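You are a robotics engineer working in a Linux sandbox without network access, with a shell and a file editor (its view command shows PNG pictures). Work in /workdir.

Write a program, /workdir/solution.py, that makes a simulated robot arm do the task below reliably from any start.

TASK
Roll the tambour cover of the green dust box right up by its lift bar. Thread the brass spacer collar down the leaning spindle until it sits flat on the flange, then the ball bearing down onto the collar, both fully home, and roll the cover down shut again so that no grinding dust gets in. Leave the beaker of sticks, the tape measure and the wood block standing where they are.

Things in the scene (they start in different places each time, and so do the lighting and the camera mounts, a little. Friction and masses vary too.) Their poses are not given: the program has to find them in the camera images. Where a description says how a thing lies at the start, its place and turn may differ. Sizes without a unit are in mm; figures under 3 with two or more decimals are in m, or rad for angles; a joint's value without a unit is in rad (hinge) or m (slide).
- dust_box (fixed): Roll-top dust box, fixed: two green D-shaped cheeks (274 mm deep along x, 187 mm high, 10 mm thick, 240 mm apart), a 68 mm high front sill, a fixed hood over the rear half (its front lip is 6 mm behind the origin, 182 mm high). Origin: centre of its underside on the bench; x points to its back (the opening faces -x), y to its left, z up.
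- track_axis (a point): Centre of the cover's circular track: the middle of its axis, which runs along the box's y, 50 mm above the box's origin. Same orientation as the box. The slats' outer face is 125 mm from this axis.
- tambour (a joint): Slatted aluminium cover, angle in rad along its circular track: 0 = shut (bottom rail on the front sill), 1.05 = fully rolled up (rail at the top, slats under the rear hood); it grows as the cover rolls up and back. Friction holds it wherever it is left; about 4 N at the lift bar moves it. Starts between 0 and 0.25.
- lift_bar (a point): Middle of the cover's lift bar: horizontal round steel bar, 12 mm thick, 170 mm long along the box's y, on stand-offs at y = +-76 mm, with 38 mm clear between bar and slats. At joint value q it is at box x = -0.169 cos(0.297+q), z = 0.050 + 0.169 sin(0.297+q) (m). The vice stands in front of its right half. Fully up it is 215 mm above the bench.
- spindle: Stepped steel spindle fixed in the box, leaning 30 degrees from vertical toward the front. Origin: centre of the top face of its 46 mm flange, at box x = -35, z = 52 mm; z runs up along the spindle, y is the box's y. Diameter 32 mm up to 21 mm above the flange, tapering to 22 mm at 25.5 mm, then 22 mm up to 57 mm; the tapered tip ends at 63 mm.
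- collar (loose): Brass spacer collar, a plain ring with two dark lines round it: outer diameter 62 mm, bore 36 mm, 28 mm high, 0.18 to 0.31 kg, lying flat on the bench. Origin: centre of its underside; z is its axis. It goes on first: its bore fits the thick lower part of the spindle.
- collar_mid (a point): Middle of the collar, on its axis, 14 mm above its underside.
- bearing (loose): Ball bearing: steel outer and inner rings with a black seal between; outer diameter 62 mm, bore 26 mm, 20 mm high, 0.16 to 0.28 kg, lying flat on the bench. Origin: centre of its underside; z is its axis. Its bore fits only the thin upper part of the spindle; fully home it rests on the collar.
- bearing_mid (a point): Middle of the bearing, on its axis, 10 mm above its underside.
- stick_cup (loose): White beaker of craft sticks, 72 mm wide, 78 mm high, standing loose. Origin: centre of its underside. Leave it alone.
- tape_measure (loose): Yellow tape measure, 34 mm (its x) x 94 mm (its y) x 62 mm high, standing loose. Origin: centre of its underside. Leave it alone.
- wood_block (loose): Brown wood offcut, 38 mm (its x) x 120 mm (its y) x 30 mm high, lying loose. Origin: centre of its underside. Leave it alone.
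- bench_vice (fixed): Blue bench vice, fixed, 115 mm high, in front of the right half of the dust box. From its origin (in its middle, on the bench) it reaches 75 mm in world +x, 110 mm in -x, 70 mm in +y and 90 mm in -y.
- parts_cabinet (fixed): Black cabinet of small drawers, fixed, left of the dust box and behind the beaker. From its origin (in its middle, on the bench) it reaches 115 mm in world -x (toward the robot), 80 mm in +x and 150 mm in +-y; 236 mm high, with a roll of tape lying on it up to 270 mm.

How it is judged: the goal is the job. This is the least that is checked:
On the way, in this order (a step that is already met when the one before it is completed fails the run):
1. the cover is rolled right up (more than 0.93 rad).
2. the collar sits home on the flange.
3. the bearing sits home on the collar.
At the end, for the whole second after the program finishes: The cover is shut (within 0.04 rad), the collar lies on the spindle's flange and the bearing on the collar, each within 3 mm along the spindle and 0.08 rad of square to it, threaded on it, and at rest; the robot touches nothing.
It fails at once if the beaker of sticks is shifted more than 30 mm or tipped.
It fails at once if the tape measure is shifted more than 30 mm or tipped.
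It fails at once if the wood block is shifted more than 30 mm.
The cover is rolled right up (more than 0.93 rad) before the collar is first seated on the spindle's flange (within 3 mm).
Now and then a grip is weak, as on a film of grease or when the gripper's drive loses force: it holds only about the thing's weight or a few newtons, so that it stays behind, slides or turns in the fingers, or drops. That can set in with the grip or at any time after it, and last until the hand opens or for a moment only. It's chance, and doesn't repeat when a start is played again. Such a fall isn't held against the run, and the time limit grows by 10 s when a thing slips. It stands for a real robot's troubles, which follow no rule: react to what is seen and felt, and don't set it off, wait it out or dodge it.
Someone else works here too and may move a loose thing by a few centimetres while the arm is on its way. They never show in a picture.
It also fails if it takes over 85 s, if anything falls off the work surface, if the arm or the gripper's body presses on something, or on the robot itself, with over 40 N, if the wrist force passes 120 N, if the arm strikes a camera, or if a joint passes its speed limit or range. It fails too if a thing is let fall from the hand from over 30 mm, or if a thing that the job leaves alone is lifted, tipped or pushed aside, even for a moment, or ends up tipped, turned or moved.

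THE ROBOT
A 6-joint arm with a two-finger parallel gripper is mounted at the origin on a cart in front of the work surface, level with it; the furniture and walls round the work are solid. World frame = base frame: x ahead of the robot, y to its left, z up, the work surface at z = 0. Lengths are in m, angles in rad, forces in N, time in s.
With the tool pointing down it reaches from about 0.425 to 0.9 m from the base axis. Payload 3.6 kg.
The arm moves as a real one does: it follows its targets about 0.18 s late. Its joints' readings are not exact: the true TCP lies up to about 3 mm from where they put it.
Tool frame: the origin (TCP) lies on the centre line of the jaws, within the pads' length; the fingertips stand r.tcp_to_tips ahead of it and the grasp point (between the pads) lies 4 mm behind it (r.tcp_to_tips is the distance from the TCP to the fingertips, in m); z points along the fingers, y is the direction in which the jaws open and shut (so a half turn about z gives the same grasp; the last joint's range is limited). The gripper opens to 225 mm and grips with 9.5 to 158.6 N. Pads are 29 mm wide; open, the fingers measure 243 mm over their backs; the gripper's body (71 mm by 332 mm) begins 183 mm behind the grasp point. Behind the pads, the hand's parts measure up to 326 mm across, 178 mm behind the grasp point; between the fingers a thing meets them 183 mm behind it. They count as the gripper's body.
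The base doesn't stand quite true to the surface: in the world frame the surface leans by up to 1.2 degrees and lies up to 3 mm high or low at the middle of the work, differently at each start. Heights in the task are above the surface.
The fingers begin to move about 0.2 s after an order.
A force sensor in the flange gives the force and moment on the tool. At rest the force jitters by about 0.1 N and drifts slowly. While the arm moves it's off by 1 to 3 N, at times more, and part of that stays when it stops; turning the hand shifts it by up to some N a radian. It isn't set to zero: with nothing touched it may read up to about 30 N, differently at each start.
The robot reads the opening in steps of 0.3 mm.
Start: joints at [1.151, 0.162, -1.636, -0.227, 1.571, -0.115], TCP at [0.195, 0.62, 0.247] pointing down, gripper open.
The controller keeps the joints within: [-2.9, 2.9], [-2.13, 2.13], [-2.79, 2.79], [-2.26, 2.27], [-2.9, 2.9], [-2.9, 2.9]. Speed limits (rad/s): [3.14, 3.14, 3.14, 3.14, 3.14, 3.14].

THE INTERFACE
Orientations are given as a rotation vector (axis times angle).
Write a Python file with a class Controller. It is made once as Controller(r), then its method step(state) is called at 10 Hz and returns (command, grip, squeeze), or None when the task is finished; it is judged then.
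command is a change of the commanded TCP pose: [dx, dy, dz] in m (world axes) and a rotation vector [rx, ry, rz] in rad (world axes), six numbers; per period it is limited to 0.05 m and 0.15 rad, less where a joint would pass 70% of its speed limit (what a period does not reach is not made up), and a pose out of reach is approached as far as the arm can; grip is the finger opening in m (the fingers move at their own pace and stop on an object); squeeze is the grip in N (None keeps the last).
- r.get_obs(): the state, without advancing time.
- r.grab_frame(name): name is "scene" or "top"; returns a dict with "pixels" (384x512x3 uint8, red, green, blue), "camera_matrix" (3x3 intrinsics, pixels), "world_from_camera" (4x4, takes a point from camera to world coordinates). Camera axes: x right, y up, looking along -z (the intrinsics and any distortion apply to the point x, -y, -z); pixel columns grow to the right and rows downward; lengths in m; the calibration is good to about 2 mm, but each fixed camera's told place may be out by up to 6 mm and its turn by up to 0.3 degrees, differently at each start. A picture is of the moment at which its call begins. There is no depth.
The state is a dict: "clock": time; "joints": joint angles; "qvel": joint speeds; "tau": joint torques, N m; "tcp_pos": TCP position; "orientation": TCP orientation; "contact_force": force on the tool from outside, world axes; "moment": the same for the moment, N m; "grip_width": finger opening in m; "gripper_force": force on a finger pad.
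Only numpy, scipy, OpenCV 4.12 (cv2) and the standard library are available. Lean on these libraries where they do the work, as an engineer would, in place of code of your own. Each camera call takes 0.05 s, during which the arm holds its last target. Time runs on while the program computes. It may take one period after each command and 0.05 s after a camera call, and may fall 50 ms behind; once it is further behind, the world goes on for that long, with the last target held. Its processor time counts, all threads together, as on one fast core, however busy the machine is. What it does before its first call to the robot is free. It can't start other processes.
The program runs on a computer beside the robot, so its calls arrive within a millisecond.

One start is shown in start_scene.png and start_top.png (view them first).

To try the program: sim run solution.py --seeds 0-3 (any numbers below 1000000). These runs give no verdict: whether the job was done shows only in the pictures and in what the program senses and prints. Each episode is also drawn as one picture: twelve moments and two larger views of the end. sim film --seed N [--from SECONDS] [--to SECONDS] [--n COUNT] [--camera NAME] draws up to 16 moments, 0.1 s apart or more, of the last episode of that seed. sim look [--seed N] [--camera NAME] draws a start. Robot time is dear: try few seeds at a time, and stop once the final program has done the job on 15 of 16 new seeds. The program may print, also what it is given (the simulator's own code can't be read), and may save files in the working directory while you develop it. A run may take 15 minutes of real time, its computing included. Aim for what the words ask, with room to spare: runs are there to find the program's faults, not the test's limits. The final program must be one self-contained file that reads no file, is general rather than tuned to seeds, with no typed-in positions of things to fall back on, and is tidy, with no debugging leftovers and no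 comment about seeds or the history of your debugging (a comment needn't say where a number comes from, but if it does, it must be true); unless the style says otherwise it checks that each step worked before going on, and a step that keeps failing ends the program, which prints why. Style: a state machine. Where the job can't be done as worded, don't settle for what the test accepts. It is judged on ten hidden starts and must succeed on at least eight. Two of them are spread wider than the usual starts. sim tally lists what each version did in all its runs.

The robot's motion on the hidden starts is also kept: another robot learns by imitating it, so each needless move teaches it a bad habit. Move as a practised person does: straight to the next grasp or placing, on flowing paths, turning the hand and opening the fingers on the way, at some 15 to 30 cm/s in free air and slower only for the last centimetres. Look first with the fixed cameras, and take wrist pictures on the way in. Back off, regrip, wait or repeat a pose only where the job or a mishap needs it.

View /workdir/start_scene.png

View /workdir/start_top.png

```bash
cd /workdir; ls -la; sim --help; sim run --help; sim look --help; sim film --help; nproc; python3 -c "import numpy, scipy, cv2; print(numpy.__version__, scipy.__version__, cv2.__version__)"
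```

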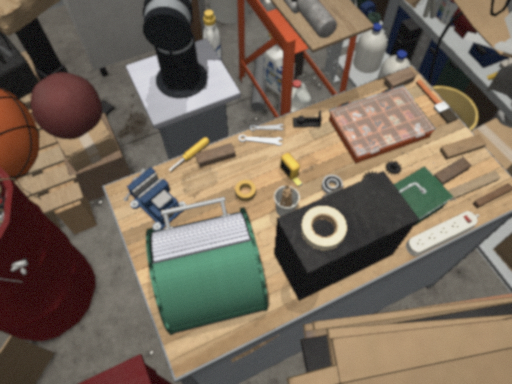

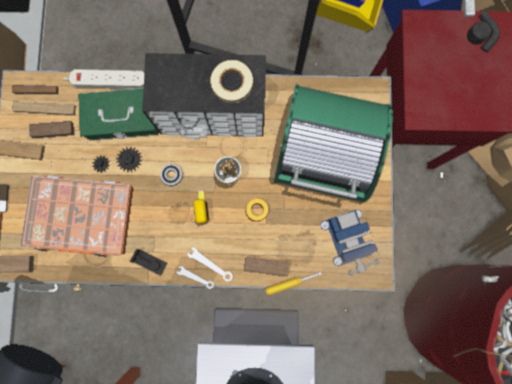

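```text
total 616
drwxr-xr-x  3 agent agent   4096 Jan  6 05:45 .
drwxr-xr-x 23 root  root    4096 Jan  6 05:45 ..
drwxr-xr-x  2 agent agent   4096 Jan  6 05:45 pics
-rw-r--r--  1 agent agent 322893 Jan  1  1970 start_scene.png
-rw-r--r--  1 agent agent 291241 Jan  1  1970 start_top.png
usage: sim [-h] {run,look,film,tally} ...

positional arguments:
  {run,look,film,tally}

options:
  -h, --help            show this help message and exit
usage: sim run [-h] [--seeds SEEDS] [--film] program

positional arguments:
  program

options:
  -h, --help     show this help message and exit
  --seeds SEEDS
  --film
usage: sim look [-h] [--seed SEED] [--camera CAMERA]

options:
  -h, --help       show this help message and exit
  --seed SEED
  --camera CAMERA
usage: sim film [-h] [--seed SEED] [--from START] [--to STOP] [--n N]
                [--camera CAMERA]

options:
  -h, --help       show this help message and exit
  --seed SEED
  --from START
  --to STOP
  --n N
  --camera CAMERA
4
2.3.5 1.16.1 4.12.0
```

```bash
cd /workdir; python3 -c "
import cv2
for n,(x0,y0,x1,y1) in (('top',(130,50,410,300)),('scene',(110,120,400,350))):
    im=cv2.imread(f'start_{n}.png')[y0:y1,x0:x1]
    cv2.imwrite(f'pics/z_{n}.png',cv2.resize(im,None,fx=4.5,fy=4.5,interpolation=cv2.INTER_CUBIC))
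"; sim look --seed 1; sim tally; ls pics
```

View /workdir/pics/z_top.png

View /workdir/pics/z_scene.png

```text
picture: /workdir/pics/look_1.png
no runs yet
look_1.png
z_scene.png
z_top.png
```

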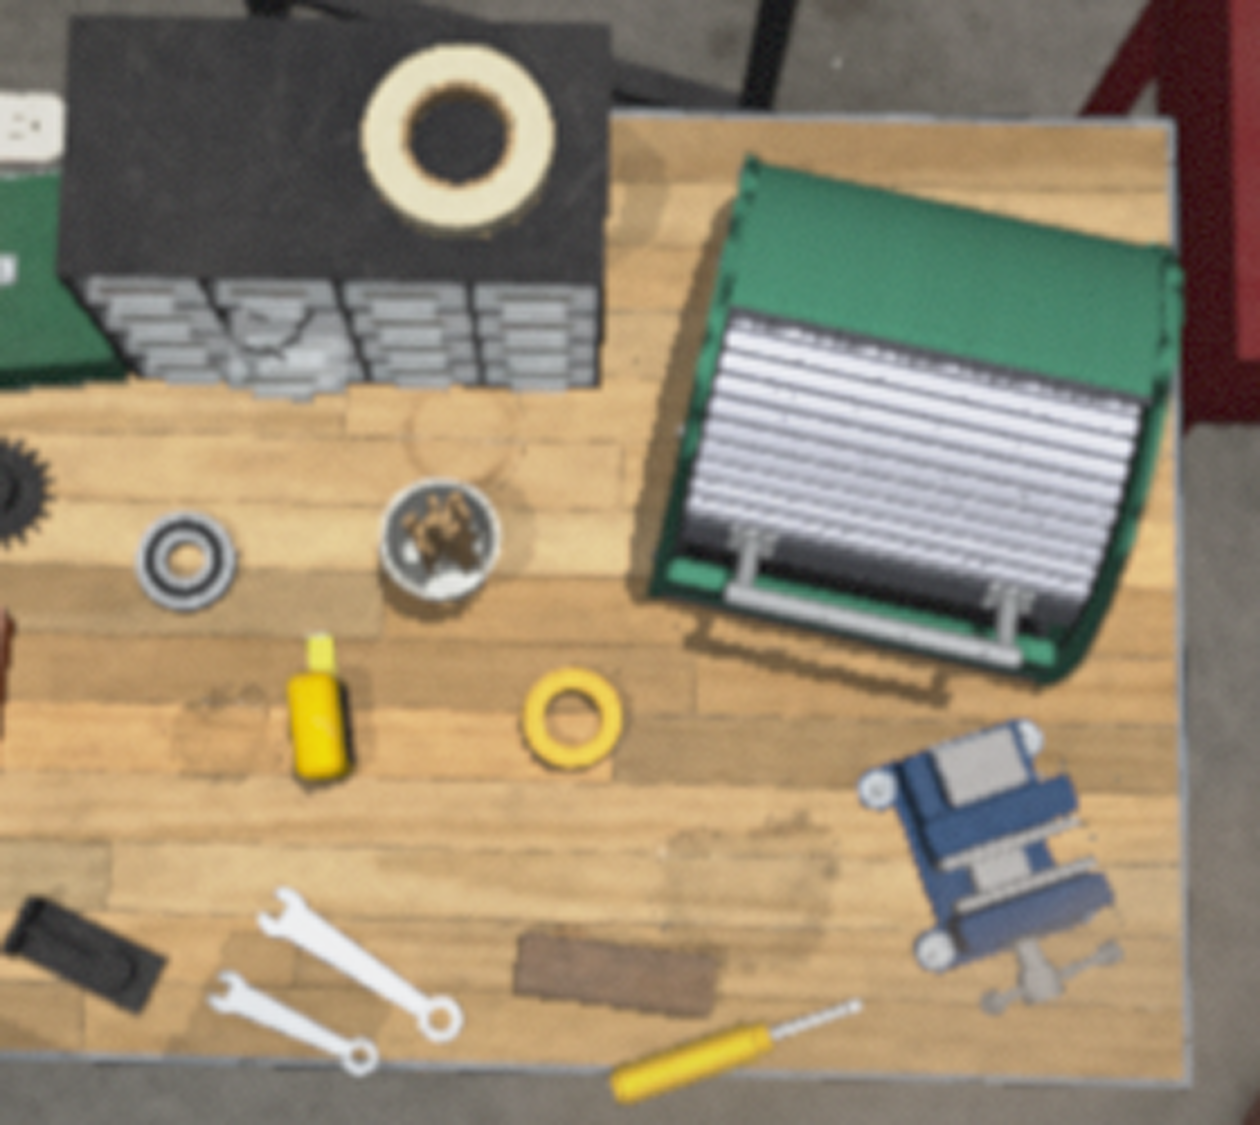

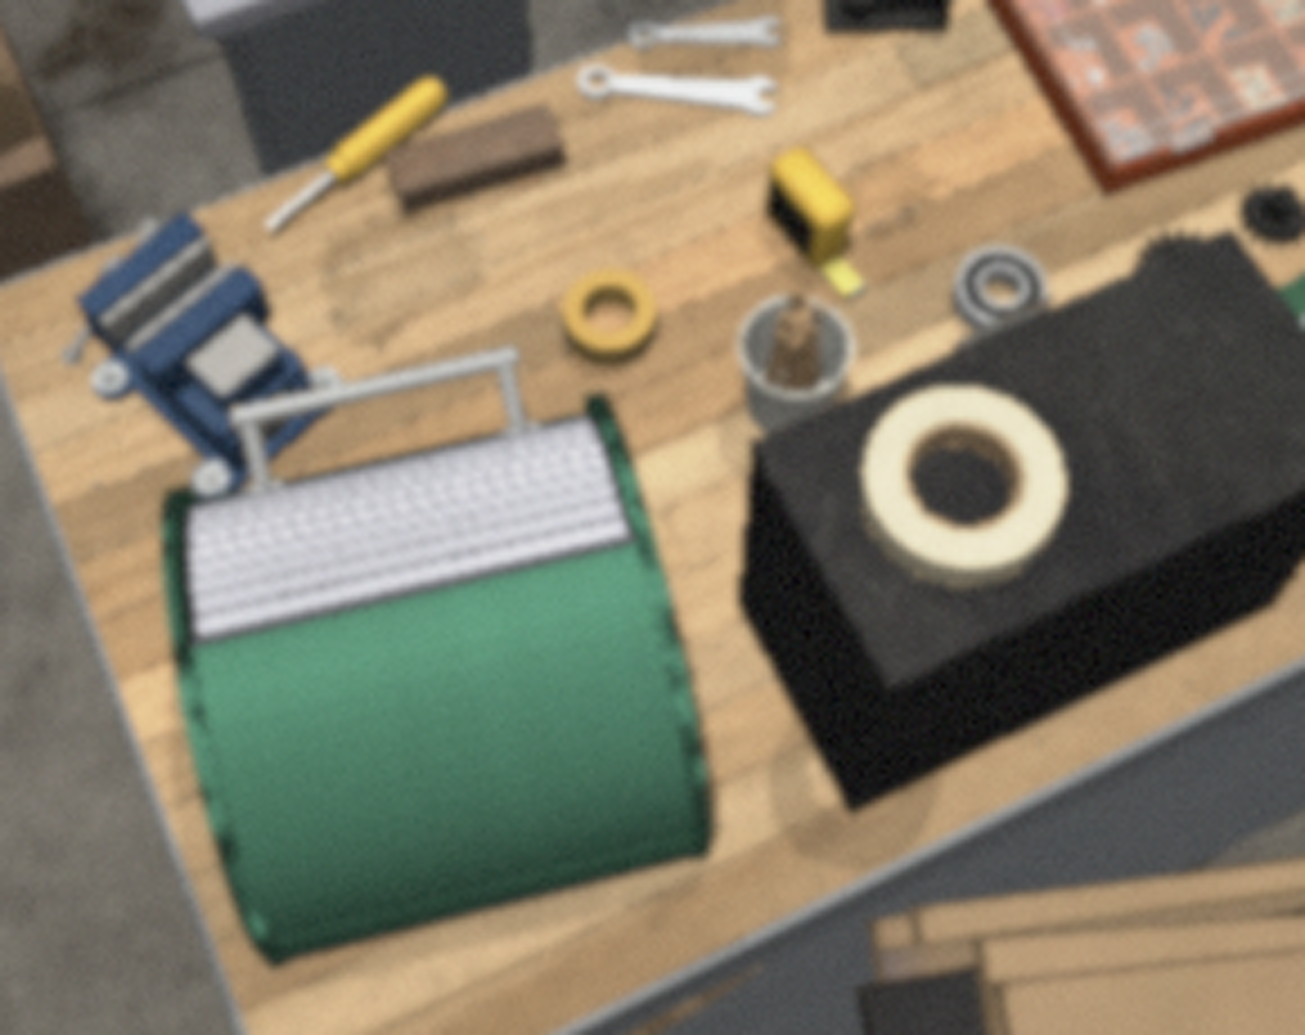

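```bash
cd /workdir; mkdir -p data dev; cat > dev/cap.py <<'E'
import numpy as np, pickle, time, os
class Controller:
    def __init__(s,r): s.r=r
    def step(s,st):
        r=s.r
        d={'st':st,'top':[r.grab_frame('top') for i in range(2)],'scene':[r.grab_frame('scene') for i in range(2)]}
        n=len([f for f in os.listdir('/workdir/data') if f.startswith('cap')])
        fn='/workdir/data/cap_%d.pkl'%(time.time_ns())
        pickle.dump(d,open(fn,'wb'))
        print(fn)
        if n==0:
            print(st, [a for a in dir(r) if not a.startswith('_')], r.tcp_to_tips)
            for c in ('top','scene'): print({k:v for k,v in d[c][0].items() if k!='pixels'})
        return None
E
time sim run dev/cap.py --seeds 0-1; ls data pics
```

View /workdir/pics/look_1.png

```text
seed 0: ran (1.5 s)
  peaks (forces smoothed over 0.04 s; joint_speed as a share of its limit): {'wrist_N': 0.28, 'joint_speed': 0.0}
  printed:
    /workdir/data/cap_1799214769734891072.pkl
seed 1: ran (1.5 s)
  peaks (forces smoothed over 0.04 s; joint_speed as a share of its limit): {'wrist_N': 0.26, 'joint_speed': 0.0}
  printed:
    /workdir/data/cap_1799214766937899159.pkl
    {'clock': 0.0, 'joints': array([ 1.15071395,  0.16185289, -1.6363024 , -0.22644216,  1.5708152 ,
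           -0.11528688]), 'qvel': array([-0.00020667,  0.00034478, -0.00190627,  0.00026392,  0.00182228,
            0.00130071]), 'tau': array([-8.63416119e-01, -5.91851032e+01,  4.08700305e+01, -1.11067376e+01,
           -5.91745506e-02,  6.08961948e-03]), 'tcp_pos': array([0.194932  , 0.61981059, 0.24602609]), 'orientation': array([ 2.53257574e+00,  1.85820217e+00, -1.26588809e-03]), 'contact_force': array([  1.99153836, -12.56128746,  -5.71536738]), 'moment': array([-0.1276195 ,  0.0539178 , -0.14112549]), 'gripper_force': 0.0, 'grip_width': 0.224924} ['Unreachable', 'get_obs', 'grab_frame', 'tcp_to_tips'] 0.008
    {'camera_matrix': array([[504.97752365,   0.        , 250.2565116 ],
           [  0.        , 504.97752365, 182.1366089 ],
           [  0.        ,   0.        ,   1.        ]]), 'world_from_camera': array([[-0.01907471,  0.99327377, -0.11420763,  0.41036125],
           [-0.99980229, -0.01830797,  0.00775882,  0.02406759],
           [ 0.00561573,  0.11433305,  0.9934266 ,  1.40215932],
           [ 0.        ,  0.        ,  0.        ,  1.        ]])}
    {'camera_matrix': array([[444.12535972,   0.        , 254.09479986],
           [  0.        , 444.12535972, 194.82627847],
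           [  0.        ,   0.        ,   1.        ]]), 'world_from_camera': array([[ 0.48716457, -0.75594929,  0.4372772 ,  1.14206036],
           [ 0.87328527,  0.4254664 , -0.23738403, -0.26203959],
           [-0.00659647,  0.49751283,  0.86743154,  1.15896633],
           [ 0.        ,  0.        ,  0.        ,  1.        ]])}
2 run
data:
cap_1799214766937899159.pkl
cap_1799214769734891072.pkl

pics:
look_1.png
z_scene.png
z_top.png

real	0m12.415s
user	0m0.046s
sys	0m0.010s
```

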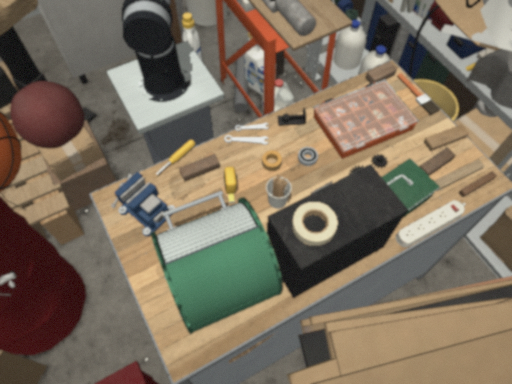

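```bash
cd /workdir; mv data/cap_1799214769734891072.pkl data/s0.pkl; mv data/cap_1799214766937899159.pkl data/s1.pkl
sed -i 's/if n==0:/if False:/' dev/cap.py
sim run dev/cap.py --seeds 2-23 > dev/cap.log; python3 - <<'E'
import re,os
t=open('/workdir/dev/cap.log').read()
for s,f in re.findall(r'seed (\d+):.*?(/workdir/data/cap_\d+.pkl)',t,re.S): os.rename(f,f'/workdir/data/s{s}.pkl')
import pickle,cv2,numpy as np
for c,(x0,y0,x1,y1) in (('top',(100,30,440,320)),('scene',(80,90,420,380))):
  for k in range(2):
    ims=[]
    for s in range(12*k,12*k+12):
        d=pickle.load(open(f'/workdir/data/s{s}.pkl','rb'))
        im=d[c][0]['pixels'][y0:y1,x0:x1,::-1].copy()
        im=cv2.resize(im,None,fx=1.4,fy=1.4,interpolation=cv2.INTER_CUBIC)
        cv2.putText(im,str(s),(5,20),0,.7,(0,0,255),2); ims.append(im)
        print(c,s,np.round(d[c][0]['world_from_camera'][:3,3],3),np.round(d[c][0]['camera_matrix'][[0,0,1],[0,2,2]],1), list(d[c][0].keys()) if s==0 else '')
    cv2.imwrite(f'/workdir/pics/m_{c}{k}.png',np.vstack([np.hstack(ims[i:i+4]) for i in (0,4,8)]))
E
tail -3 dev/cap.log; ls pics
```

View /workdir/pics/m_top0.png

View /workdir/pics/m_top1.png

View /workdir/pics/m_scene0.png

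```text
top 0 [0.388 0.018 1.407] [505.  250.3 182.1] ['pixels', 'camera_matrix', 'world_from_camera']
top 1 [0.41  0.024 1.402] [505.  250.3 182.1] 
top 2 [ 0.368 -0.005  1.427] [505.  250.3 182.1] 
top 3 [0.36  0.006 1.417] [505.  250.3 182.1] 
top 4 [0.406 0.026 1.401] [505.  250.3 182.1] 
top 5 [ 0.364 -0.004  1.425] [505.  250.3 182.1] 
top 6 [ 0.392 -0.003  1.432] [505.  250.3 182.1] 
top 7 [0.375 0.009 1.396] [505.  250.3 182.1] 
top 8 [0.373 0.03  1.419] [505.  250.3 182.1] 
top 9 [0.381 0.026 1.425] [505.  250.3 182.1] 
top 10 [0.396 0.006 1.434] [505.  250.3 182.1] 
top 11 [0.354 0.029 1.393] [505.  250.3 182.1] 
top 12 [0.35  0.027 1.427] [505.  250.3 182.1] 
top 13 [ 4.040e-01 -1.000e-03  1.408e+00] [505.  250.3 182.1] 
top 14 [0.351 0.027 1.395] [505.  250.3 182.1] 
top 15 [ 0.362 -0.016  1.393] [505.  250.3 182.1] 
top 16 [0.366 0.028 1.431] [505.  250.3 182.1] 
top 17 [0.378 0.007 1.395] [505.  250.3 182.1] 
top 18 [0.335 0.004 1.42 ] [505.  250.3 182.1] 
top 19 [ 0.353 -0.003  1.423] [505.  250.3 182.1] 
top 20 [0.377 0.045 1.422] [505.  250.3 182.1] 
top 21 [0.412 0.023 1.438] [505.  250.3 182.1] 
top 22 [0.401 0.021 1.433] [505.  250.3 182.1] 
top 23 [0.361 0.037 1.428] [505.  250.3 182.1] 
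scene 0 [ 1.107 -0.295  1.164] [444.1 254.1 194.8] ['pixels', 'camera_matrix', 'world_from_camera']
scene 1 [ 1.142 -0.262  1.159] [444.1 254.1 194.8] 
scene 2 [ 1.098 -0.298  1.171] [444.1 254.1 194.8] 
scene 3 [ 1.088 -0.277  1.184] [444.1 254.1 194.8] 
scene 4 [ 1.132 -0.255  1.187] [444.1 254.1 194.8] 
scene 5 [ 1.114 -0.274  1.161] [444.1 254.1 194.8] 
scene 6 [ 1.141 -0.258  1.184] [444.1 254.1 194.8] 
scene 7 [ 1.082 -0.294  1.164] [444.1 254.1 194.8] 
scene 8 [ 1.1   -0.26   1.182] [444.1 254.1 194.8] 
scene 9 [ 1.119 -0.241  1.16 ] [444.1 254.1 194.8] 
scene 10 [ 1.109 -0.269  1.156] [444.1 254.1 194.8] 
scene 11 [ 1.085 -0.25   1.189] [444.1 254.1 194.8] 
scene 12 [ 1.107 -0.255  1.192] [444.1 254.1 194.8] 
scene 13 [ 1.125 -0.27   1.16 ] [444.1 254.1 194.8] 
scene 14 [ 1.101 -0.257  1.171] [444.1 254.1 194.8] 
scene 15 [ 1.084 -0.286  1.157] [444.1 254.1 194.8] 
scene 16 [ 1.107 -0.277  1.186] [444.1 254.1 194.8] 
scene 17 [ 1.11  -0.293  1.168] [444.1 254.1 194.8] 
scene 18 [ 1.094 -0.273  1.195] [444.1 254.1 194.8] 
scene 19 [ 1.098 -0.298  1.184] [444.1 254.1 194.8] 
scene 20 [ 1.082 -0.26   1.174] [444.1 254.1 194.8] 
scene 21 [ 1.125 -0.26   1.195] [444.1 254.1 194.8] 
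scene 22 [ 1.097 -0.25   1.17 ] [444.1 254.1 194.8] 
scene 23 [ 1.094 -0.274  1.181] [444.1 254.1 194.8] 
  printed:
    /workdir/data/cap_1799215125593850754.pkl
22 run
look_1.png
m_scene0.png
m_scene1.png
m_top0.png
m_top1.png
z_scene.png
z_top.png
```

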